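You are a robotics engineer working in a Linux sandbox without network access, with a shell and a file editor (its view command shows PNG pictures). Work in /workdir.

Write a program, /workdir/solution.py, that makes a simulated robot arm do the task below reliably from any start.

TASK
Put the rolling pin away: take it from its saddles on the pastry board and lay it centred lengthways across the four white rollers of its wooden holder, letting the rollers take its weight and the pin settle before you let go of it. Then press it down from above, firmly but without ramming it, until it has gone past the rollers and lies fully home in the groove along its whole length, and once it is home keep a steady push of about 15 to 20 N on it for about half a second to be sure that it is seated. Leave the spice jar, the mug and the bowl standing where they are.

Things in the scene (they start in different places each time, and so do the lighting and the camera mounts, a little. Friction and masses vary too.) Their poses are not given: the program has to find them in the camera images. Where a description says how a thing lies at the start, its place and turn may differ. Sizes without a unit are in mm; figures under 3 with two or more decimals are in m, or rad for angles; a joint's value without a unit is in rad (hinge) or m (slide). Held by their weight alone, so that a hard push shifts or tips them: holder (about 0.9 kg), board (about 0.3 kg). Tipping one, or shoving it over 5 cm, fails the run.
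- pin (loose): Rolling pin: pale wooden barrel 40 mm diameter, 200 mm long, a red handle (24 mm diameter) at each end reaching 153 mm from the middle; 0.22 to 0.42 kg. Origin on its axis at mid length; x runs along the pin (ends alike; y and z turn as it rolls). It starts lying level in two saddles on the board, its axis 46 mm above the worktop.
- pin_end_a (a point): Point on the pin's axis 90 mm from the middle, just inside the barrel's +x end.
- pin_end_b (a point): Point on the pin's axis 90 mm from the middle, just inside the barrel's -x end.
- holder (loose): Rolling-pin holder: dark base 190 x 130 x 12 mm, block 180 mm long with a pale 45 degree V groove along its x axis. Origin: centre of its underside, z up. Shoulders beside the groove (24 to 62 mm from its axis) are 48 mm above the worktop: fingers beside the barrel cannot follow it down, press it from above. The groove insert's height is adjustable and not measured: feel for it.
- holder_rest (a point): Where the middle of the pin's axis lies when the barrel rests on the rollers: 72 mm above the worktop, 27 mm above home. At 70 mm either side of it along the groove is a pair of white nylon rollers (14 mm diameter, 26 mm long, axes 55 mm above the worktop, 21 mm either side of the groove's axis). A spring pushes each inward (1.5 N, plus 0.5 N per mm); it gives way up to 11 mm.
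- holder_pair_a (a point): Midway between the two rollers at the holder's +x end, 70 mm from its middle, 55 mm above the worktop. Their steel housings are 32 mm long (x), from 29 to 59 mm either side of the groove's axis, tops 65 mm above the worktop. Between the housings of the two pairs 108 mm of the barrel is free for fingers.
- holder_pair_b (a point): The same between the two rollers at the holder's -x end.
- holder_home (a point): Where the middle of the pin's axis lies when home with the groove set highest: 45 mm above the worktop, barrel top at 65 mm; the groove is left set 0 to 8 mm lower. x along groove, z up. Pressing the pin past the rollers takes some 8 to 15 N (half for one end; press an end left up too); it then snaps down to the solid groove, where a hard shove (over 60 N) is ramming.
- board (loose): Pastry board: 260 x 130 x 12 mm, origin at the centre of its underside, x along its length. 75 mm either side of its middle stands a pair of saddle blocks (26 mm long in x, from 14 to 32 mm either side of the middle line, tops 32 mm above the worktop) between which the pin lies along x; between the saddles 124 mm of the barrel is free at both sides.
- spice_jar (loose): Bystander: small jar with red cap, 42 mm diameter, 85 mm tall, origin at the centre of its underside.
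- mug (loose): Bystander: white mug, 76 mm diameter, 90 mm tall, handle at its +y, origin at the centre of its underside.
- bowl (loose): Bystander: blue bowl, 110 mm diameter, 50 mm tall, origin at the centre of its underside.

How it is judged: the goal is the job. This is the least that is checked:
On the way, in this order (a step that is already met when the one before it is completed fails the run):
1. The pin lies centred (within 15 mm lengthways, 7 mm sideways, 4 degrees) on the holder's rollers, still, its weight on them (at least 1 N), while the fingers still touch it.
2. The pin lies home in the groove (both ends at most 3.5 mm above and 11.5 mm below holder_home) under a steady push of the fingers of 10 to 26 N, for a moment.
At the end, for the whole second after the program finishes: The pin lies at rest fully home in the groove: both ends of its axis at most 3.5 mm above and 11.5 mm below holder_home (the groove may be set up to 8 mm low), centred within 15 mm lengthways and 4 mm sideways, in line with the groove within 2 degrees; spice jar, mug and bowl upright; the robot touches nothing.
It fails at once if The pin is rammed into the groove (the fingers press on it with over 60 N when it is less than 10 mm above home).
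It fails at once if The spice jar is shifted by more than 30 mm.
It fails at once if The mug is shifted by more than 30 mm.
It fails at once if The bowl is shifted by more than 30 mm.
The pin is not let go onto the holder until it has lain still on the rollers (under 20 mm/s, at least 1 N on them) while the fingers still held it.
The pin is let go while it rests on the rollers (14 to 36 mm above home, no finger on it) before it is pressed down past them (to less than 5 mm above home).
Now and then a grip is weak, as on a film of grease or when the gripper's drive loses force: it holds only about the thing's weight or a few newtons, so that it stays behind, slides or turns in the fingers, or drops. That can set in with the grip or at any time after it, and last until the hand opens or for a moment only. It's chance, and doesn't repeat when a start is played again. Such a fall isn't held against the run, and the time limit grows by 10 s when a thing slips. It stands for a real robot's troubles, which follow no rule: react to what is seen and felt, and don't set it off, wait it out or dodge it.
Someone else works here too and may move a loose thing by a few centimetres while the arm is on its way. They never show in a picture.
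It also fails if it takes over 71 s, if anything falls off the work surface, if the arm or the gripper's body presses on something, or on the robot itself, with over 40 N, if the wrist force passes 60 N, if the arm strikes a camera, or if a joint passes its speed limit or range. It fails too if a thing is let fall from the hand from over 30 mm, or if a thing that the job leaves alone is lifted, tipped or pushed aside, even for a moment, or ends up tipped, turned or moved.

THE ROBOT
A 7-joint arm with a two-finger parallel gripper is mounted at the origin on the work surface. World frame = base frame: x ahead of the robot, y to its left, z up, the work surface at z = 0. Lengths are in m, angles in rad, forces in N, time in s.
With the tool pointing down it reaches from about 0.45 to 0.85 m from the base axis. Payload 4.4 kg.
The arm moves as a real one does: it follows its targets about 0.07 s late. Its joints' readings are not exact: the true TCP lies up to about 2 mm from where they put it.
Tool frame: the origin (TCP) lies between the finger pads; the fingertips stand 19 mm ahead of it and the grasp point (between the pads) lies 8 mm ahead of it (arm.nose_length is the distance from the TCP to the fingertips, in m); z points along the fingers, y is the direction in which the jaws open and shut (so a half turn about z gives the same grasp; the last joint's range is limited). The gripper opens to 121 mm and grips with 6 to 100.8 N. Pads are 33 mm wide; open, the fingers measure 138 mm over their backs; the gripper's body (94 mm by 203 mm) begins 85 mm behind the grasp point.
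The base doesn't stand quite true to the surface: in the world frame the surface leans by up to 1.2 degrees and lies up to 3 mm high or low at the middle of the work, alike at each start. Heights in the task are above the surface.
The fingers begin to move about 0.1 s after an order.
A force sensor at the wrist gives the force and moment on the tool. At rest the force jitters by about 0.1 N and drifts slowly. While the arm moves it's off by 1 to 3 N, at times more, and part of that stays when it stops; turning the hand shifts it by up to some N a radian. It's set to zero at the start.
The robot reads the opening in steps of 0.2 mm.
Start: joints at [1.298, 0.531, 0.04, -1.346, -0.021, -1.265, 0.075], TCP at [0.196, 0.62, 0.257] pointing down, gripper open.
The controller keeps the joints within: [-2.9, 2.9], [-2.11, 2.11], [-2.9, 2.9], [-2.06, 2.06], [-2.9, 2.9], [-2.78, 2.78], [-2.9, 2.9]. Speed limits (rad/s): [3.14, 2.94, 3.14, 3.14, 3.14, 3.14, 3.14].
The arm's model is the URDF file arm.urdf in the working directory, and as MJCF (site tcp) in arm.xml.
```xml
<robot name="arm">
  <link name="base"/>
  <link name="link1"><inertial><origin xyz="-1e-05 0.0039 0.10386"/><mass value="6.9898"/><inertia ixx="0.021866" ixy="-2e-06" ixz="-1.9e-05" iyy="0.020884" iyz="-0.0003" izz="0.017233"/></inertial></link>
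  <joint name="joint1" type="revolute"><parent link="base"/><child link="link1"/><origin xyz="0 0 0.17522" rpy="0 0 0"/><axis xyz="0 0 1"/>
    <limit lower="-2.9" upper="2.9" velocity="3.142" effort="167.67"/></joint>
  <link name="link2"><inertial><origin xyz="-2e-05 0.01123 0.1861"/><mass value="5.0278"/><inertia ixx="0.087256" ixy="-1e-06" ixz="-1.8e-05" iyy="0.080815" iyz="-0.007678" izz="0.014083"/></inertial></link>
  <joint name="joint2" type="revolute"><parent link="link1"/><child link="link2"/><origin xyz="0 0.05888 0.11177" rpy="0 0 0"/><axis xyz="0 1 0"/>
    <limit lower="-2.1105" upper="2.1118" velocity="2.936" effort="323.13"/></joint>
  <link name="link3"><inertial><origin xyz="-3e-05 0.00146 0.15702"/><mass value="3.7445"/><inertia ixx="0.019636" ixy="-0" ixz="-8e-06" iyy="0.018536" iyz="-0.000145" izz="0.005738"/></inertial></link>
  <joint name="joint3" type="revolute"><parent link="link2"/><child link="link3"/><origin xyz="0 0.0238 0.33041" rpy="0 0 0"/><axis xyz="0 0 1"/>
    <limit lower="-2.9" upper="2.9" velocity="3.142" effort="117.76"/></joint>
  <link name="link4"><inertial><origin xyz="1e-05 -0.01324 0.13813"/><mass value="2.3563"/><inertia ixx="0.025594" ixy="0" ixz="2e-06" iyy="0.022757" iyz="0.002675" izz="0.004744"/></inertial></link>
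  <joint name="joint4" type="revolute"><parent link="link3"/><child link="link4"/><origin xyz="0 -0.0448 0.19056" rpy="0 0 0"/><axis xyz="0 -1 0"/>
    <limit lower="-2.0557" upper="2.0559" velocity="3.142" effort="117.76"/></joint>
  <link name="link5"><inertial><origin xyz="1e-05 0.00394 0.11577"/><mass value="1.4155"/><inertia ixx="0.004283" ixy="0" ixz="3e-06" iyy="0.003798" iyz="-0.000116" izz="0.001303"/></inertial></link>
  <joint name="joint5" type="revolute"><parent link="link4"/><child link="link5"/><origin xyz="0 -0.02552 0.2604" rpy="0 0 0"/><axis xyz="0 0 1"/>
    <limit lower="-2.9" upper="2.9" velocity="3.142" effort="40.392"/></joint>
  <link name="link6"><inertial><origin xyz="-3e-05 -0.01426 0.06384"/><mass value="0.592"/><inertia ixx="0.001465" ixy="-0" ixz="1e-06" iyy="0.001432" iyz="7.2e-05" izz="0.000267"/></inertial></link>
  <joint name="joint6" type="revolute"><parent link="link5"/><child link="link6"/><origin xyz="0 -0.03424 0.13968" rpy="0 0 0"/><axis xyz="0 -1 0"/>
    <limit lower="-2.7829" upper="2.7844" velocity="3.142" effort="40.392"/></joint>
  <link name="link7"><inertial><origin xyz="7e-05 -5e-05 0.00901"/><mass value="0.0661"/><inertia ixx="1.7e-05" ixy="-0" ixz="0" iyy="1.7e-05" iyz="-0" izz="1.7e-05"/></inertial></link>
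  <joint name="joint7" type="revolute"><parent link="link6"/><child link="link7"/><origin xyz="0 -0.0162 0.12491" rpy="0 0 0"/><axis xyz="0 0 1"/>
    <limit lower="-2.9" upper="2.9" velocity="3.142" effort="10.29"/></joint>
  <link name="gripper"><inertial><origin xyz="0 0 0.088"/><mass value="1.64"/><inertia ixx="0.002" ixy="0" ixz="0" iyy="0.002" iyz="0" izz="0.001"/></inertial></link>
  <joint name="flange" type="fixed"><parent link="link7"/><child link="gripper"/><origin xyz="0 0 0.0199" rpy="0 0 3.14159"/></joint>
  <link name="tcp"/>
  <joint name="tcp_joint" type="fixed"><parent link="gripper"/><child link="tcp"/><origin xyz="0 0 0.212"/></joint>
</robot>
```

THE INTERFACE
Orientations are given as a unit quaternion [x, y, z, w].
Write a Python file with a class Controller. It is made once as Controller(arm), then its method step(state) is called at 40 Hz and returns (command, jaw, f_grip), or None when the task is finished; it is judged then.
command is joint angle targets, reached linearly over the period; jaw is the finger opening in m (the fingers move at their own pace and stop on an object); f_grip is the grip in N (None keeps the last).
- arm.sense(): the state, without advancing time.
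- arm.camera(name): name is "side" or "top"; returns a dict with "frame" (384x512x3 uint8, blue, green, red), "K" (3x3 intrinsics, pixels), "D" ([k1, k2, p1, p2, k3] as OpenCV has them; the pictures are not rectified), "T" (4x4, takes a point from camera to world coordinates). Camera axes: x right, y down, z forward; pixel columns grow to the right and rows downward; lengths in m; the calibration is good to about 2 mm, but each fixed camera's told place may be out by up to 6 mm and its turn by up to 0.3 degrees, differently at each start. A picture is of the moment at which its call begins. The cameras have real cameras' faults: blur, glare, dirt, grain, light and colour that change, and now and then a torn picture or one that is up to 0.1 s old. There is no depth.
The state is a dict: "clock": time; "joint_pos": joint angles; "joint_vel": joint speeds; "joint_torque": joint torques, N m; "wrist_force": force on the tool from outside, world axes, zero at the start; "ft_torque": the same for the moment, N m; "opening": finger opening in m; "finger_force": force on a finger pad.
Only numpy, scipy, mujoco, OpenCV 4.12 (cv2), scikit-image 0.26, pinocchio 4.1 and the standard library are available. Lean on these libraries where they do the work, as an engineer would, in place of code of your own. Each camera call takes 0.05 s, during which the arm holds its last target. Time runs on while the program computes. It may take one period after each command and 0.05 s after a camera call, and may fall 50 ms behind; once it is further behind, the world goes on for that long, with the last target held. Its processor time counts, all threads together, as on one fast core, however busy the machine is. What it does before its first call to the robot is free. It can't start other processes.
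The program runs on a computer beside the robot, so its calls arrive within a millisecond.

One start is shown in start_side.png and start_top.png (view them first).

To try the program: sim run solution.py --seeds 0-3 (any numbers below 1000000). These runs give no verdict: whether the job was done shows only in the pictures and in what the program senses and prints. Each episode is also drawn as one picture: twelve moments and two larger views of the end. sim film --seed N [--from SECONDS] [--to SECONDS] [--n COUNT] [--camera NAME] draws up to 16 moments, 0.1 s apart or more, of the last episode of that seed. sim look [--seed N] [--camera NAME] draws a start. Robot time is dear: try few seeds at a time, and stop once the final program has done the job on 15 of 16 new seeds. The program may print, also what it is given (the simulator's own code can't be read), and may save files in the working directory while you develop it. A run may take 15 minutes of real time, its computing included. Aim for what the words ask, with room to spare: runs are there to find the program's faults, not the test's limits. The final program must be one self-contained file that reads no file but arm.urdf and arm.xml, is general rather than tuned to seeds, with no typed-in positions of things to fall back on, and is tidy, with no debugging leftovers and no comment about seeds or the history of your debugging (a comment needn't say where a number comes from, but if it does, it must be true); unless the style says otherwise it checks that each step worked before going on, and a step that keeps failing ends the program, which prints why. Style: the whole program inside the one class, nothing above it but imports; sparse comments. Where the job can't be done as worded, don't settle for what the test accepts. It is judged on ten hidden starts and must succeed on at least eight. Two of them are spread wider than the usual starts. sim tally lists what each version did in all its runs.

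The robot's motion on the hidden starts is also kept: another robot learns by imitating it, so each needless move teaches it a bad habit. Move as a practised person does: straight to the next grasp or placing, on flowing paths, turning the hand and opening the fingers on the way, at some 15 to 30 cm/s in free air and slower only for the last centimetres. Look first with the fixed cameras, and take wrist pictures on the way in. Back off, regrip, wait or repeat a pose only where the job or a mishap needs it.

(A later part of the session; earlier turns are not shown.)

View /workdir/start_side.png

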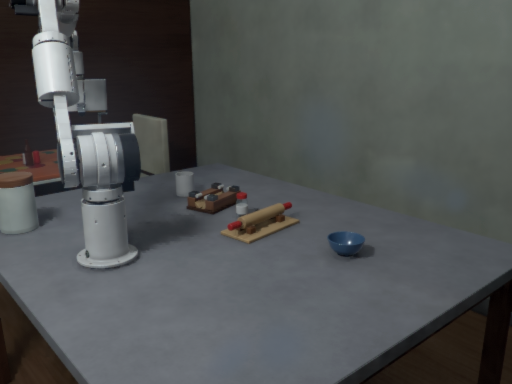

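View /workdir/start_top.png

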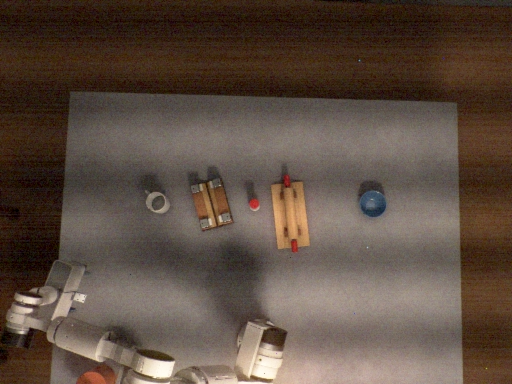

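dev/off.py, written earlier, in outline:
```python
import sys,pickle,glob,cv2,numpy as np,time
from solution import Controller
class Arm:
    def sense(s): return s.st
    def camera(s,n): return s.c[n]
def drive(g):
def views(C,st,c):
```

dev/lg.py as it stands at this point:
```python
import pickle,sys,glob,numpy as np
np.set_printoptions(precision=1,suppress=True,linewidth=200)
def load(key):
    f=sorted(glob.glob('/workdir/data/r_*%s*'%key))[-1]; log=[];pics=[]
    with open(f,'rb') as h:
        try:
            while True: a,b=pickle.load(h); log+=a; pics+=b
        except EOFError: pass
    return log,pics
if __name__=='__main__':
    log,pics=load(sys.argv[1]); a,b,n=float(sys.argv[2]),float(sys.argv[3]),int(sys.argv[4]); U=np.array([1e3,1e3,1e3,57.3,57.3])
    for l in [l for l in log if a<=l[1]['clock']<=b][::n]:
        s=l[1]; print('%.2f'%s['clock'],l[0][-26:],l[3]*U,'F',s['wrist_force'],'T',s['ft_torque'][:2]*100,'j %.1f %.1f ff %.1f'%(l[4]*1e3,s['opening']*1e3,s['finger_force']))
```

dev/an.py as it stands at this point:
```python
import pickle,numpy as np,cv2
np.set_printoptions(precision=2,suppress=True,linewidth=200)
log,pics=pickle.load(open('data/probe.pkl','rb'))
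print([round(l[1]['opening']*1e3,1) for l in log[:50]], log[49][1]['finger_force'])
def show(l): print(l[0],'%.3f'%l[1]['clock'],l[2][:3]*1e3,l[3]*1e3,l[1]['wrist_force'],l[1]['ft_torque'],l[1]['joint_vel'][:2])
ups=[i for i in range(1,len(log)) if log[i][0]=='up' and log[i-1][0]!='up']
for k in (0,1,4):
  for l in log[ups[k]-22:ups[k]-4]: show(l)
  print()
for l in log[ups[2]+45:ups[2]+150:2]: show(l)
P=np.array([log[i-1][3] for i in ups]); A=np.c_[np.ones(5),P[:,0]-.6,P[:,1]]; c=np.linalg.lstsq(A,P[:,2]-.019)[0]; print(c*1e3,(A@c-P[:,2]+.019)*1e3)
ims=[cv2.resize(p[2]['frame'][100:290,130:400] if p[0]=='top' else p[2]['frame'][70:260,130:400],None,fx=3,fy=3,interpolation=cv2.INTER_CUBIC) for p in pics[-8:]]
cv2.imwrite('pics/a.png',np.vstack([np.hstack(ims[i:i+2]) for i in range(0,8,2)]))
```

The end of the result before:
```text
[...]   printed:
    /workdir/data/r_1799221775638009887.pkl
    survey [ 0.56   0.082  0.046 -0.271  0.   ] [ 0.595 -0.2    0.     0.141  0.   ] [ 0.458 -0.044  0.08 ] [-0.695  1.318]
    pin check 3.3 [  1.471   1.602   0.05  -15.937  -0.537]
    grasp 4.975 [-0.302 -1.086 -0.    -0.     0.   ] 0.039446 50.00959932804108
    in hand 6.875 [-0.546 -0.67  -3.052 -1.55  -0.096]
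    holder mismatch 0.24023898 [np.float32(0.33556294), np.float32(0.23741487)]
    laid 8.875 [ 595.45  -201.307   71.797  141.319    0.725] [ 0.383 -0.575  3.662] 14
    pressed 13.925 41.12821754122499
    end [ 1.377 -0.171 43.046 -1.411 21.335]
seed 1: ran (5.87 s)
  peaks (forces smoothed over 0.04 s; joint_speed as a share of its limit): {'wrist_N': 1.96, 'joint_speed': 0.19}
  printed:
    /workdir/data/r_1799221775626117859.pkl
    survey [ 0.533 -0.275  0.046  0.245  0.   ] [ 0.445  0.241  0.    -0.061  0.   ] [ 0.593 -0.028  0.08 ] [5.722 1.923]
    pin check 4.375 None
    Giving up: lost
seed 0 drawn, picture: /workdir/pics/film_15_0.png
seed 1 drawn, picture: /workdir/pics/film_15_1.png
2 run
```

```bash
cd /workdir; cat > dev/pv.py <<'E'
import sys; sys.path.insert(0,'dev')
from off import *; from lg import load
rows=[]
for key in sys.argv[1:]:
    log,pics=load(key); C=Controller(Arm()); ims=[]
    for n,st,c in pics:
        v=views(C,st,{n:c})[0]
        im=draw(C,v,c['frame'],None,None,(140,125,400,290) if n=='top' else (140,110,400,275),2)
        cv2.putText(im,'%s %.2f'%(key,st['clock']),(3,14),0,.5,(0,255,255)); ims.append(im)
    while len(ims)%4: ims.append(ims[0]*0)
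    rows+=[np.hstack(ims[i:i+4]) for i in range(0,len(ims),4)]
cv2.imwrite('pics/a.png',np.vstack(rows))
E
python dev/pv.py 638009887 626117859; python dev/lg.py 638009887 3.2 15 3
```

View /workdir/pics/a.png

```text
3.20 pick/travel/finish [560.3  80.6 117.3 -15.6   0.1] F [ 0.7 -1.8 -0.1] T [-8.  -7.5] j 86.0 85.9 ff 0.0
3.27 pick/travel/finish [559.5  81.3 107.8 -15.6  -0. ] F [ 0.8 -0.7 -0.9] T [-3.1 -1.2] j 86.0 85.9 ff 0.0
3.45 pick/finish [558.8  82.4 102.3 -15.5  -0.1] F [-0.  -0.3  0.3] T [0.1 1.2] j 86.0 85.9 ff 0.0
3.52 pick/finish [559.9  81.9 102.4 -15.5   0. ] F [ 0.8 -0.7  0.4] T [-4.2 -0.8] j 86.0 85.9 ff 0.0
3.60 pick/finish [560.7  82.2 100.  -15.5   0.2] F [-0.1 -0.4  0.5] T [-2.3  0.2] j 86.0 85.9 ff 0.0
3.67 pick/finish [561.   82.3  93.2 -15.5   0.2] F [-0.2 -0.9  1. ] T [-0.7 -1.2] j 86.0 85.9 ff 0.0
3.75 pick/finish [560.4  82.1  83.4 -15.5   0.1] F [ 0.5 -0.5 -0.2] T [-2.1 -0.1] j 86.0 85.9 ff 0.0
3.83 pick/finish [559.7  81.8  73.2 -15.5   0. ] F [ 1.4 -0.9  0.1] T [-2.8  0.4] j 86.0 85.9 ff 0.0
3.90 pick/finish [559.5  81.5  63.6 -15.5  -0.1] F [ 0.7 -1.2 -1.2] T [-3.1 -0.5] j 86.0 85.9 ff 0.0
3.98 pick/finish [559.5  81.4  54.7 -15.6  -0.1] F [ 0.3 -0.8 -0.5] T [-2.3 -2.7] j 72.0 85.9 ff 0.0
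4.05 pick/finish [559.1  81.3  47.6 -15.6  -0.1] F [ 0.6 -0.7 -1.2] T [-1.1 -1.9] j 72.0 85.9 ff 0.0
4.12 ck/close_on_pin/mean_force [558.8  81.2  44.6 -15.6  -0.2] F [ 0.3 -1.1 -1.3] T [-3.7  0.3] j 72.0 82.5 ff 0.0
4.20 pick/close_on_pin/glide [559.2  81.3  44.7 -15.6  -0.1] F [ 0.7 -0.8  0.1] T [-2.2 -1.8] j 69.5 74.5 ff 0.0
4.28 pick/close_on_pin/glide [559.8  81.4  45.5 -15.6  -0. ] F [ 0.8 -0.7  0.4] T [-2.6 -2.5] j 65.7 72.6 ff 0.0
4.35 pick/close_on_pin/glide [560.1  81.5  46.1 -15.5   0. ] F [ 0.5 -0.8 -0.1] T [-2.5 -1. ] j 62.0 69.7 ff 0.0
4.42 pick/close_on_pin/glide [560.1  81.5  46.3 -15.5   0. ] F [ 0.3 -0.6 -0.1] T [-2.5 -1.3] j 58.2 66.3 ff 0.0
4.50 pick/close_on_pin/glide [560.   81.6  46.2 -15.5   0. ] F [ 0.6 -0.6 -0.2] T [-3.3 -0.8] j 54.5 62.4 ff 0.0
4.58 pick/close_on_pin/glide [559.9  81.5  46.1 -15.5   0. ] F [ 0.4 -0.6 -0.4] T [-2.7 -0.3] j 50.7 58.8 ff 0.0
4.65 pick/close_on_pin/glide [559.9  81.6  46.1 -15.5   0. ] F [ 0.5 -0.5 -0.2] T [-3.3 -1. ] j 47.0 55.2 ff 0.0
4.72 pick/close_on_pin/glide [559.9  81.5  46.1 -15.5   0. ] F [ 0.6 -0.6 -0.2] T [-2.4 -1.2] j 43.2 51.3 ff 0.0
4.80 pick/close_on_pin/glide [559.8  81.5  46.  -15.5   0. ] F [ 0.5 -0.5 -0.3] T [-2.5 -0.8] j 39.5 47.7 ff 0.0
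4.88 pick/close_on_pin/glide [559.7  80.9  46.  -15.5  -0. ] F [ 0.2 -2.5  0.3] T [-40.7   7.9] j 35.7 43.8 ff 0.8
4.95 pick/close_on_pin/glide [559.4  80.1  46.  -15.6  -0. ] F [ 0.2 -2.   0.4] T [-39.5  12.1] j 0.0 40.2 ff 0.9
5.03 lay/travel/finish [559.4  80.   46.  -15.6  -0. ] F [-0.  -1.7 -0.5] T [-31.8   6.8] j 0.0 39.4 ff 50.0
5.10 lay/travel/finish [559.5  80.1  46.2 -15.6  -0. ] F [-0.4 -1.8 -3.9] T [-27.9   9.9] j 0.0 39.4 ff 50.0
5.17 lay/travel/finish [559.1  80.6  47.7 -15.6  -0. ] F [ 0.6 -1.6 -6. ] T [ -1.1 -10. ] j 0.0 39.4 ff 50.0
5.25 lay/travel/finish [557.7  80.6  53.  -15.6  -0.2] F [-0.1 -2.3 -5.8] T [-3.6  3.6] j 0.0 39.4 ff 50.0
5.33 lay/travel/finish [557.7  80.5  63.6 -15.5  -0.2] F [ 0.1 -0.7 -6.8] T [-3.4 -1.7] j 0.0 39.4 ff 50.0
5.40 lay/travel/finish [558.4  80.2  78.3 -15.5  -0.1] F [-0.6  0.9 -6.5] T [ 2.5 -3.1] j 0.0 39.4 ff 50.0
5.47 lay/travel/finish [559.2  78.5  94.9 -15.2  -0.1] F [ 0.   0.4 -3.7] T [11.3 -0.8] j 0.0 39.4 ff 50.0
5.55 lay/travel/finish [560.4  73.6 110.8 -14.7   0.1] F [ 0.2  1.6 -1.3] T [18.3  0.6] j 0.0 39.4 ff 50.0
5.62 lay/travel/finish [562.2  64.4 123.9 -13.8   0.2] F [-0.5  1.6 -2.2] T [18.7  0.6] j 0.0 39.4 ff 50.0
5.70 lay/travel/finish [564.2  50.4 132.4 -12.5   0.2] F [ 0.3  0.5 -1.3] T [14.9 -1.4] j 0.0 39.4 ff 50.0
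5.78 lay/travel/finish [566.5  32.4 136.4 -11.1   0.2] F [ 0.7 -1.  -2.3] T [10.  -1.9] j 0.0 39.4 ff 50.0
5.85 lay/travel/finish [568.8  11.7 137.1  -9.4   0.2] F [ 0.8 -1.  -3.9] T [ 2.3 -1.6] j 0.0 39.4 ff 50.0
5.92 lay/travel/finish [571.2  -9.8 136.9  -7.8   0.2] F [ 1.7 -0.6 -1.7] T [-2.7 -1.7] j 0.0 39.4 ff 50.0
6.00 lay/travel/finish [573.6 -31.2 136.7  -6.1   0.2] F [ 2.1  0.4 -2.7] T [-3.3 -2.2] j 0.0 39.4 ff 50.0
6.08 lay/travel/finish [576.2 -52.3 136.6  -4.4   0.1] F [ 0.4  0.7 -3.4] T [-2.1 -2.6] j 0.0 39.4 ff 50.0
6.15 lay/travel/finish [578.8 -73.1 136.6  -2.6   0.1] F [-0.3 -0.1 -3.2] T [-1.2 -3.2] j 0.0 39.4 ff 50.0
6.22 lay/travel/finish [581.4 -94.  136.6  -0.9   0.1] F [-0.9 -2.2 -3.4] T [-1.8 -2. ] j 0.0 39.4 ff 50.0
6.30 lay/travel/finish [ 584.  -114.8  136.6    0.9    0.1] F [-1.2 -2.3 -3.9] T [-0.6 -1.9] j 0.0 39.4 ff 50.0
6.38 lay/travel/finish [ 586.6 -135.7  136.6    2.6    0.1] F [ 1.  -1.  -4.6] T [-4.1 -3.3] j 0.0 39.4 ff 50.0
6.45 lay/travel/finish [ 589.1 -155.8  136.6    4.2    0.1] F [ 0.4 -0.7 -4.5] T [-10.8  -4.9] j 0.0 39.4 ff 50.0
6.53 lay/travel/finish [ 591.1 -173.4  136.4    5.6    0.1] F [-0.6 -3.3 -4.1] T [-18.2  -5. ] j 0.0 39.4 ff 50.0
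6.60 lay/travel/finish [ 592.7 -187.3  135.6    6.6    0.2] F [-0.1 -2.8 -3.4] T [-21.5  -3.6] j 0.0 39.4 ff 50.0
6.67 lay/travel/finish [ 593.6 -196.5  132.1    7.3    0.1] F [ 0.6 -2.3 -1.8] T [-19.7   1.3] j 0.0 39.4 ff 50.0
6.75 lay/travel/finish [ 594.8 -200.7  124.4    7.8    0.2] F [ 0.7 -2.2 -2.8] T [-17.4  -3.2] j 0.0 39.4 ff 50.0
6.83 lay/travel/finish [ 595.4 -201.3  114.8    8.     0.1] F [ 2.  -1.4 -4.8] T [ -7.5 -11.7] j 0.0 39.4 ff 50.0
7.00 lay/finish [ 594.  -200.2  105.9    8.1   -0.2] F [ 0.7 -0.2 -3.7] T [-1.2 -7.9] j 0.0 39.4 ff 50.0
7.08 ower_on_rollers/sink/glide [ 594.2 -200.2  106.3    8.2   -0.1] F [ 0.5 -0.4 -3.9] T [-0.1 -3.7] j 0.0 39.4 ff 50.0
7.15 ower_on_rollers/sink/glide [ 594.6 -200.3  106.3    8.1   -0. ] F [ 0.2  0.  -2.5] T [1.  2.3] j 0.0 39.4 ff 50.0
7.22 ower_on_rollers/sink/glide [ 596.3 -200.8  104.     8.1    0.2] F [ 1.  -0.4 -2.6] T [-3.8 -9.2] j 0.0 39.4 ff 50.0
7.30 ower_on_rollers/sink/glide [ 596.6 -200.5   98.5    8.1    0.2] F [ 0.8 -0.5 -4.3] T [-2.5 -7.3] j 0.0 39.4 ff 50.0
7.38 ower_on_rollers/sink/glide [ 595.6 -200.1   92.8    8.1    0. ] F [ 0.9 -0.1 -4.8] T [ 1.8 -0.9] j 0.0 39.4 ff 50.0
7.45 ower_on_rollers/sink/glide [ 595.  -200.1   88.9    8.1   -0.1] F [ 0.2  0.2 -4.7] T [-0.3 -2.1] j 0.0 39.4 ff 50.0
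7.53 ower_on_rollers/sink/glide [ 595.  -200.2   87.1    8.1   -0.1] F [ 0.6 -0.1 -4.5] T [-0.5 -4.1] j 0.0 39.4 ff 50.0
7.60 ower_on_rollers/sink/glide [ 595.2 -200.4   86.3    8.1   -0. ] F [ 0.5 -0.3 -4.2] T [-0.3 -4.5] j 0.0 39.4 ff 50.0
7.67 lay/lower_on_rollers/glide [ 595.5 -200.5   85.6    8.1    0. ] F [ 0.3 -0.3 -4. ] T [ 0.3 -3.9] j 0.0 39.4 ff 50.0
7.75 lay/lower_on_rollers/glide [ 595.5 -200.5   84.5    8.1    0. ] F [ 0.2 -0.2 -4. ] T [-0. -4.] j 0.0 39.4 ff 50.0
7.83 lay/lower_on_rollers/glide [ 595.4 -200.5   83.2    8.1    0. ] F [ 0.6 -0.1 -4.3] T [ 0.  -2.6] j 0.0 39.4 ff 50.0
7.90 lay/lower_on_rollers/glide [ 595.3 -200.4   81.9    8.1    0. ] F [ 0.4  0.1 -3.8] T [ 0.1 -3.1] j 0.0 39.4 ff 50.0
7.97 lay/lower_on_rollers/glide [ 595.3 -200.4   80.6    8.1    0. ] F [ 0.1 -0.5 -4.3] T [-1.1 -2.6] j 0.0 39.4 ff 50.0
8.05 lay/lower_on_rollers/glide [ 595.3 -200.5   79.4    8.1    0. ] F [ 0.5  0.  -4.4] T [ 0.3 -3.2] j 0.0 39.4 ff 50.0
8.12 lay/lower_on_rollers/glide [ 595.3 -200.4   78.1    8.1    0. ] F [ 0.2 -0.3 -3.9] T [ 0.3 -3.3] j 0.0 39.4 ff 50.0
8.20 lay/lower_on_rollers/glide [ 595.3 -200.4   76.9    8.1    0. ] F [ 0.3 -0.3 -4. ] T [ 0.2 -2.7] j 0.0 39.4 ff 50.0
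8.28 lay/lower_on_rollers/glide [ 595.3 -200.4   75.7    8.1   -0. ] F [ 0.6 -0.3 -4.1] T [-1.  -3.4] j 0.0 39.4 ff 50.0
8.35 lay/lower_on_rollers/glide [ 595.2 -200.4   74.5    8.1   -0. ] F [ 0.  -0.9 -3.4] T [-1.1 -3.1] j 0.0 39.4 ff 50.0
8.43 lay/lower_on_rollers/glide [ 595.3 -200.4   73.3    8.1   -0. ] F [ 0.5 -1.  -3. ] T [-13.4   1.7] j 0.0 39.4 ff 50.0
8.50 lay/lower_on_rollers/glide [ 595.5 -201.    72.4    8.1    0. ] F [ 0.9 -2.  -1.5] T [-41.8   5.1] j 0.0 39.4 ff 50.0
8.57 lay/lower_on_rollers/glide [ 595.4 -201.3   71.8    8.1    0. ] F [ 0.6 -1.5  1.5] T [-22.2  -8.9] j 0.0 39.4 ff 50.0
8.65 lay/lower_on_rollers/glide [ 595.4 -201.3   71.7    8.1    0. ] F [ 1.3 -1.2  2.2] T [-15.5 -23.6] j 0.0 39.4 ff 50.0
8.72 lay/lower_on_rollers/glide [ 595.4 -201.3   71.8    8.1    0. ] F [ 1.1 -0.6  0.3] T [ -7.5 -14.4] j 0.0 39.4 ff 50.0
8.80 lay/lower_on_rollers/glide [ 595.4 -201.3   71.8    8.1    0. ] F [ 0.6 -0.8 -0.3] T [-9.9 -6.4] j 0.0 39.4 ff 50.0
8.88 lay [ 595.5 -201.3   71.8    8.1    0. ] F [ 0.6 -0.9 -0.6] T [-10.3  -9.3] j 56.0 39.4 ff 50.0
8.95 lay [ 595.4 -201.3   71.8    8.1    0. ] F [ 0.4 -0.6 -0.2] T [-11.1  -9.5] j 56.0 39.4 ff 50.0
9.03 lay [ 595.4 -201.2   71.8    8.1    0. ] F [ 0.4 -0.4  0.2] T [-0.7 -0.6] j 56.0 43.1 ff 0.0
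9.10 press_home/finish [ 595.3 -201.2   71.7    8.1   -0. ] F [ 0.3 -0.2  0. ] T [-0.5 -0.4] j 56.0 52.3 ff 0.0
9.18 press_home/finish [ 595.3 -201.2   71.9    8.1   -0. ] F [ 0.4 -0.5  0. ] T [-1.3 -2.2] j 56.0 55.2 ff 0.0
9.25 press_home/finish [ 594.8 -201.    72.8    8.1   -0.1] F [ 0.4 -0.4 -1.1] T [-1.3 -1.5] j 56.0 55.9 ff 0.0
9.32 press_home/finish [ 594.2 -200.9   77.9    8.1   -0.2] F [ 0.8 -0.1 -1.7] T [ 0.  -0.4] j 56.0 55.9 ff 0.0
9.40 press_home/finish [ 594.4 -201.    87.9    8.1   -0.2] F [-0.9 -0.5  0.3] T [-0.6 -0.3] j 56.0 55.9 ff 0.0
9.47 press_home/finish [ 595.3 -201.3  100.4    8.1   -0. ] F [ 0.5 -1.   1.3] T [-0.8 -1.6] j 56.0 55.9 ff 0.0
9.55 press_home/finish [ 596.3 -201.6  111.2    8.1    0.1] F [ 0.9 -0.3  1. ] T [-0.  -1.1] j 0.0 55.9 ff 0.0
9.62 press_home/finish [ 596.7 -201.8  117.1    8.1    0.2] F [ 1.6 -0.4  2.1] T [-0.9 -1.9] j 0.0 55.9 ff 0.0
9.70 press_home [ 596.3 -201.6  118.     8.1    0.2] F [ 0.  -0.4 -0.1] T [-0.7  4.7] j 0.0 49.4 ff 0.0
9.78 press_home [ 596.  -201.5  117.3    8.1    0.1] F [ 0.4 -0.5  0.2] T [-0.8 -2. ] j 0.0 38.2 ff 0.0
9.85 press_home [ 595.8 -201.4  116.5    8.1    0.1] F [ 0.6 -0.4  0.2] T [-0.7 -0.6] j 0.0 25.9 ff 0.0
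9.93 press_home [ 595.6 -201.4  116.     8.1    0. ] F [ 0.7 -0.4 -0.2] T [-0.6 -1.6] j 0.0 13.6 ff 0.0
10.00 press_home/push/sink/glide [ 595.5 -201.3  115.9    8.1    0. ] F [ 0.5 -0.5  0.1] T [-1.6 -1.3] j 0.0 3.4 ff 0.0
10.07 press_home/push/sink/glide [ 595.5 -201.4  115.8    8.1   -0. ] F [ 0.5 -0.3  0.9] T [-0.6 -3.8] j 0.0 0.7 ff 0.0
10.15 press_home/push/sink/glide [ 595.4 -201.4  114.2    8.1   -0. ] F [ 0.6  0.2 -0.1] T [-1.2 -1.2] j 0.0 0.5 ff 0.0
10.22 press_home/push/sink/glide [ 595.3 -201.3  111.6    8.1   -0. ] F [-0.4  0.2  0.3] T [-1.5 -1.5] j 0.0 0.5 ff 0.0
10.30 press_home/push/sink/glide [ 595.2 -201.3  109.     8.1   -0. ] F [ 0.5 -0.7  0.4] T [-0.9 -1.3] j 0.0 0.5 ff 0.0
10.38 press_home/push/sink/glide [ 595.4 -201.5  107.     8.1   -0. ] F [-0.1 -1.2  6. ] T [-19.7  15.8] j 0.0 0.5 ff 3.1
10.45 press_home/push/sink/glide [ 595.7 -202.   105.2    8.1    0. ] F [-0.2 -0.6  7. ] T [-19.2  13.4] j 0.0 0.5 ff 3.6
10.53 press_home/push/sink/glide [ 595.9 -202.2  103.3    8.1    0.1] F [ 0.1 -1.1  7.7] T [-17.1   9.7] j 0.0 0.5 ff 3.7
10.60 press_home/push/sink/glide [ 596.  -202.2  101.1    8.1    0.1] F [ 0.8 -1.   7.3] T [-15.3   4.5] j 0.0 0.5 ff 3.5
10.68 press_home/push/sink/glide [ 596.  -202.1   98.8    8.1    0.1] F [ 0.8 -1.1  6.8] T [-13.7  -1.3] j 0.0 0.5 ff 3.0
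10.75 press_home/push/sink/glide [ 596.  -201.9   96.4    8.1    0.1] F [ 0.5 -1.1  4.9] T [-7.2 -7.5] j 0.0 0.5 ff 2.2
10.82 press_home/push/sink/glide [ 596.  -201.6   93.8    8.1    0.1] F [ 1.3 -1.2  2.4] T [ -3.5 -25.6] j 0.0 0.5 ff 1.3
10.90 press_home/push/sink/glide [ 595.6 -201.3   91.2    8.1    0. ] F [ 1.  -0.6  0. ] T [ 0.1 -0.9] j 0.0 0.5 ff 0.0
10.97 press_home/push/glide [ 594.9 -201.    88.5    8.1   -0.1] F [ 0.5 -0.8 -0.1] T [-1.6 -0.4] j 0.0 0.5 ff 0.0
11.05 press_home/push/glide [ 594.8 -201.1   86.7    8.1   -0.1] F [ 0.9 -0.2 -0.4] T [-1.6 -0.8] j 0.0 0.5 ff 0.0
11.12 press_home/push/glide [ 594.9 -201.1   86.     8.1   -0.1] F [ 0.2 -0.6 -0.2] T [-0.9 -0.2] j 0.0 0.5 ff 0.0
11.20 press_home/push/glide [ 595.2 -201.3   85.9    8.1   -0. ] F [ 0.3 -0.2 -0.1] T [-0.9 -1.2] j 0.0 0.5 ff 0.0
11.28 press_home/push/glide [ 595.3 -201.3   85.6    8.1    0. ] F [-0.1 -0.4  0.1] T [-1.4 -0.4] j 0.0 0.5 ff 0.0
11.35 press_home/push/glide [ 595.4 -201.3   85.1    8.1    0. ] F [ 0.1 -0.4 -0.1] T [-1. -1.] j 0.0 0.5 ff 0.0
11.43 press_home/push/glide [ 595.4 -201.3   84.4    8.1    0. ] F [ 0.4 -0.7 -0.5] T [-0.5 -0.8] j 0.0 0.5 ff 0.0
11.50 press_home/push/glide [ 595.4 -201.3   83.7    8.1    0. ] F [ 0.3 -0.3 -0.7] T [-0.9 -1.1] j 0.0 0.5 ff 0.0
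11.57 press_home/push/glide [ 595.3 -201.4   83.1    8.1   -0. ] F [ 0.4 -0.3  0.1] T [-0.1 -1.4] j 0.0 0.5 ff 0.0
11.65 press_home/push/glide [ 595.4 -201.3   82.5    8.1   -0. ] F [ 0.5 -0.2  0.4] T [-0.7 -0.5] j 0.0 0.5 ff 0.0
11.72 press_home/push/glide [ 595.4 -201.3   81.9    8.1    0. ] F [ 0.5 -0.5  0.4] T [-1.3 -2. ] j 0.0 0.5 ff 0.0
11.80 press_home/push/glide [ 595.4 -201.4   81.3    8.1    0. ] F [ 0.6 -0.3  0.2] T [-0.7 -1.1] j 0.0 0.5 ff 0.0
11.88 press_home/push/glide [ 595.4 -201.3   80.7    8.1   -0. ] F [ 0.2 -0.7 -0.2] T [-0.8 -1.7] j 0.0 0.5 ff 0.0
11.95 press_home/push/glide [ 595.4 -201.4   80.1    8.1   -0. ] F [ 1.  -0.5 -0.3] T [-0.5 -2.8] j 0.0 0.5 ff 0.0
12.03 press_home/push/glide [ 595.4 -201.3   79.5    8.1    0. ] F [ 0.5 -0.7 -0.2] T [-1.4 -1.6] j 0.0 0.5 ff 0.0
12.10 press_home/push/glide [ 595.4 -201.3   78.9    8.1   -0. ] F [ 0.5 -0.5 -0.3] T [-0.6 -1. ] j 0.0 0.5 ff 0.0
12.18 press_home/push/glide [ 595.4 -201.3   78.3    8.1    0. ] F [0.  0.2 4.2] T [14.8 13.3] j 0.0 0.5 ff 2.2
12.25 press_home/push/glide [ 595.4 -201.3   78.3    8.1   -0. ] F [-0.8  1.2  9. ] T [31.5 32.7] j 0.0 0.5 ff 4.2
12.32 press_home/push/glide [ 595.4 -201.3   78.2    8.1   -0. ] F [-1.3  1.3  8.8] T [32.5 41.1] j 0.0 0.5 ff 4.2
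12.40 press_home/push/glide [ 595.4 -201.3   78.3    8.1   -0. ] F [-1.7  1.4  8.9] T [35.1 48.3] j 0.0 0.5 ff 4.1
12.47 press_home/push/glide [ 595.4 -201.3   78.2    8.1    0. ] F [-2.1  1.6  9.8] T [38.6 55.7] j 0.0 0.5 ff 4.5
12.55 press_home/push/glide [ 595.4 -201.4   78.2    8.1    0. ] F [-2.1  1.6 11.1] T [42.7 62.2] j 0.0 0.5 ff 5.2
12.62 press_home/push/glide [ 595.5 -201.4   78.2    8.1    0. ] F [-2.3  1.8 11.7] T [46.3 67.7] j 0.0 0.5 ff 5.5
12.70 press_home/push/glide [ 595.4 -201.3   78.2    8.1    0. ] F [-2.4  2.  12.3] T [49.2 72.8] j 0.0 0.5 ff 5.9
12.78 press_home/push/glide [ 595.5 -201.4   78.2    8.1    0. ] F [-2.9  2.1 13.1] T [51.7 76.4] j 0.0 0.5 ff 6.2
12.85 press_home/push/glide [ 595.4 -201.4   78.1    8.1   -0. ] F [-3.   2.2 13.7] T [54.3 79.9] j 0.0 0.5 ff 6.4
12.93 press_home/push/glide [ 595.4 -201.4   78.1    8.1    0. ] F [-3.1  2.3 14.1] T [55.9 82.6] j 0.0 0.5 ff 6.7
13.00 press_home/push/glide [ 595.5 -201.3   78.2    8.1    0. ] F [-3.1  2.3 14.5] T [57.2 85.5] j 0.0 0.5 ff 6.9
13.07 press_home/push/glide [ 595.4 -201.4   78.1    8.1   -0. ] F [-3.1  2.4 14.7] T [60.3 87.8] j 0.0 0.5 ff 7.1
13.15 press_home/push/glide [ 595.4 -201.4   78.1    8.1    0. ] F [-3.2  2.4 15.3] T [61.3 89.6] j 0.0 0.5 ff 7.2
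13.22 press_home/push/glide [ 595.5 -201.3   78.1    8.1    0. ] F [-3.6  2.3 15.7] T [62.5 92.5] j 0.0 0.5 ff 7.4
13.30 press_home/push/glide [ 595.5 -201.4   78.1    8.1    0. ] F [-3.5  2.4 15.5] T [63.  93.2] j 0.0 0.5 ff 7.5
13.38 press_home/push/glide [ 595.5 -201.4   78.1    8.1    0. ] F [-3.4  2.6 16.1] T [63.5 95.1] j 0.0 0.5 ff 7.6
13.45 press_home/push/glide [ 595.4 -201.4   78.1    8.1   -0. ] F [-3.7  2.7 16.4] T [64.8 95.2] j 0.0 0.5 ff 7.7
13.53 press_home/push/glide [ 595.4 -201.4   78.1    8.1    0. ] F [-3.5  2.5 16.7] T [65.3 96.7] j 0.0 0.5 ff 7.8
13.60 press_home/push/glide [ 595.5 -201.4   78.1    8.1    0. ] F [-3.8  2.6 16.7] T [65.4 97.7] j 0.0 0.5 ff 7.9
13.68 press_home/push/glide [ 595.4 -201.4   78.1    8.1    0. ] F [-3.7  2.8 16.8] T [66.6 98. ] j 0.0 0.5 ff 7.9
13.75 press_home/push/glide [ 595.5 -201.4   78.1    8.1    0. ] F [-4.   2.7 16.9] T [66.5 98.6] j 0.0 0.5 ff 8.0
13.82 press_home/push/glide [ 595.5 -201.4   78.1    8.1    0. ] F [-3.7  2.8 17.1] T [66.3 98.8] j 0.0 0.5 ff 8.0
13.90 press_home/push/glide [ 595.5 -201.4   78.1    8.1    0. ] F [-3.8  2.7 17.1] T [67.8 99.2] j 0.0 0.5 ff 8.0
13.97 press_home/finish [ 595.5 -201.4   78.1    8.1    0. ] F [-3.9  2.7 17.2] T [67.5 99.1] j 0.0 0.5 ff 8.1
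14.05 press_home/finish [ 595.4 -201.4   78.1    8.1    0. ] F [-3.9  2.8 16.5] T [65.5 97.1] j 0.0 0.5 ff 7.9
14.12 press_home/finish [ 595.1 -201.3   79.     8.1   -0. ] F [ 0.7 -0.3 -1.2] T [-2.6 -3.9] j 0.0 0.5 ff 0.0
14.20 press_home/finish [ 593.8 -200.9   84.     8.1   -0.2] F [ 0.1  0.  -1.9] T [-0.5  2. ] j 0.0 0.5 ff 0.0
14.28 press_home/finish [ 593.7 -201.    94.8    8.1   -0.3] F [ 0.4 -1.  -1.2] T [-0.2  0.8] j 0.0 0.5 ff 0.0
14.35 press_home/finish [ 594.5 -201.5  108.9    8.1   -0.1] F [ 0.7 -0.2  0.1] T [-0.8 -2.4] j 0.0 0.5 ff 0.0
14.43 press_home/finish [ 595.2 -201.7  122.2    8.1    0. ] F [-0.1 -0.4  0.4] T [-1.3 -1. ] j 0.0 0.5 ff 0.0
14.50 press_home/finish [ 595.8 -201.5  131.8    8.1    0.1] F [0.8 0.4 2.1] T [-1.3 -0.6] j 0.0 0.5 ff 0.0
14.57 press_home/finish [ 596.1 -201.3  136.4    8.1    0.2] F [ 0.5 -0.6  1.5] T [-0.2 -0.7] j 0.0 0.5 ff 0.0
```

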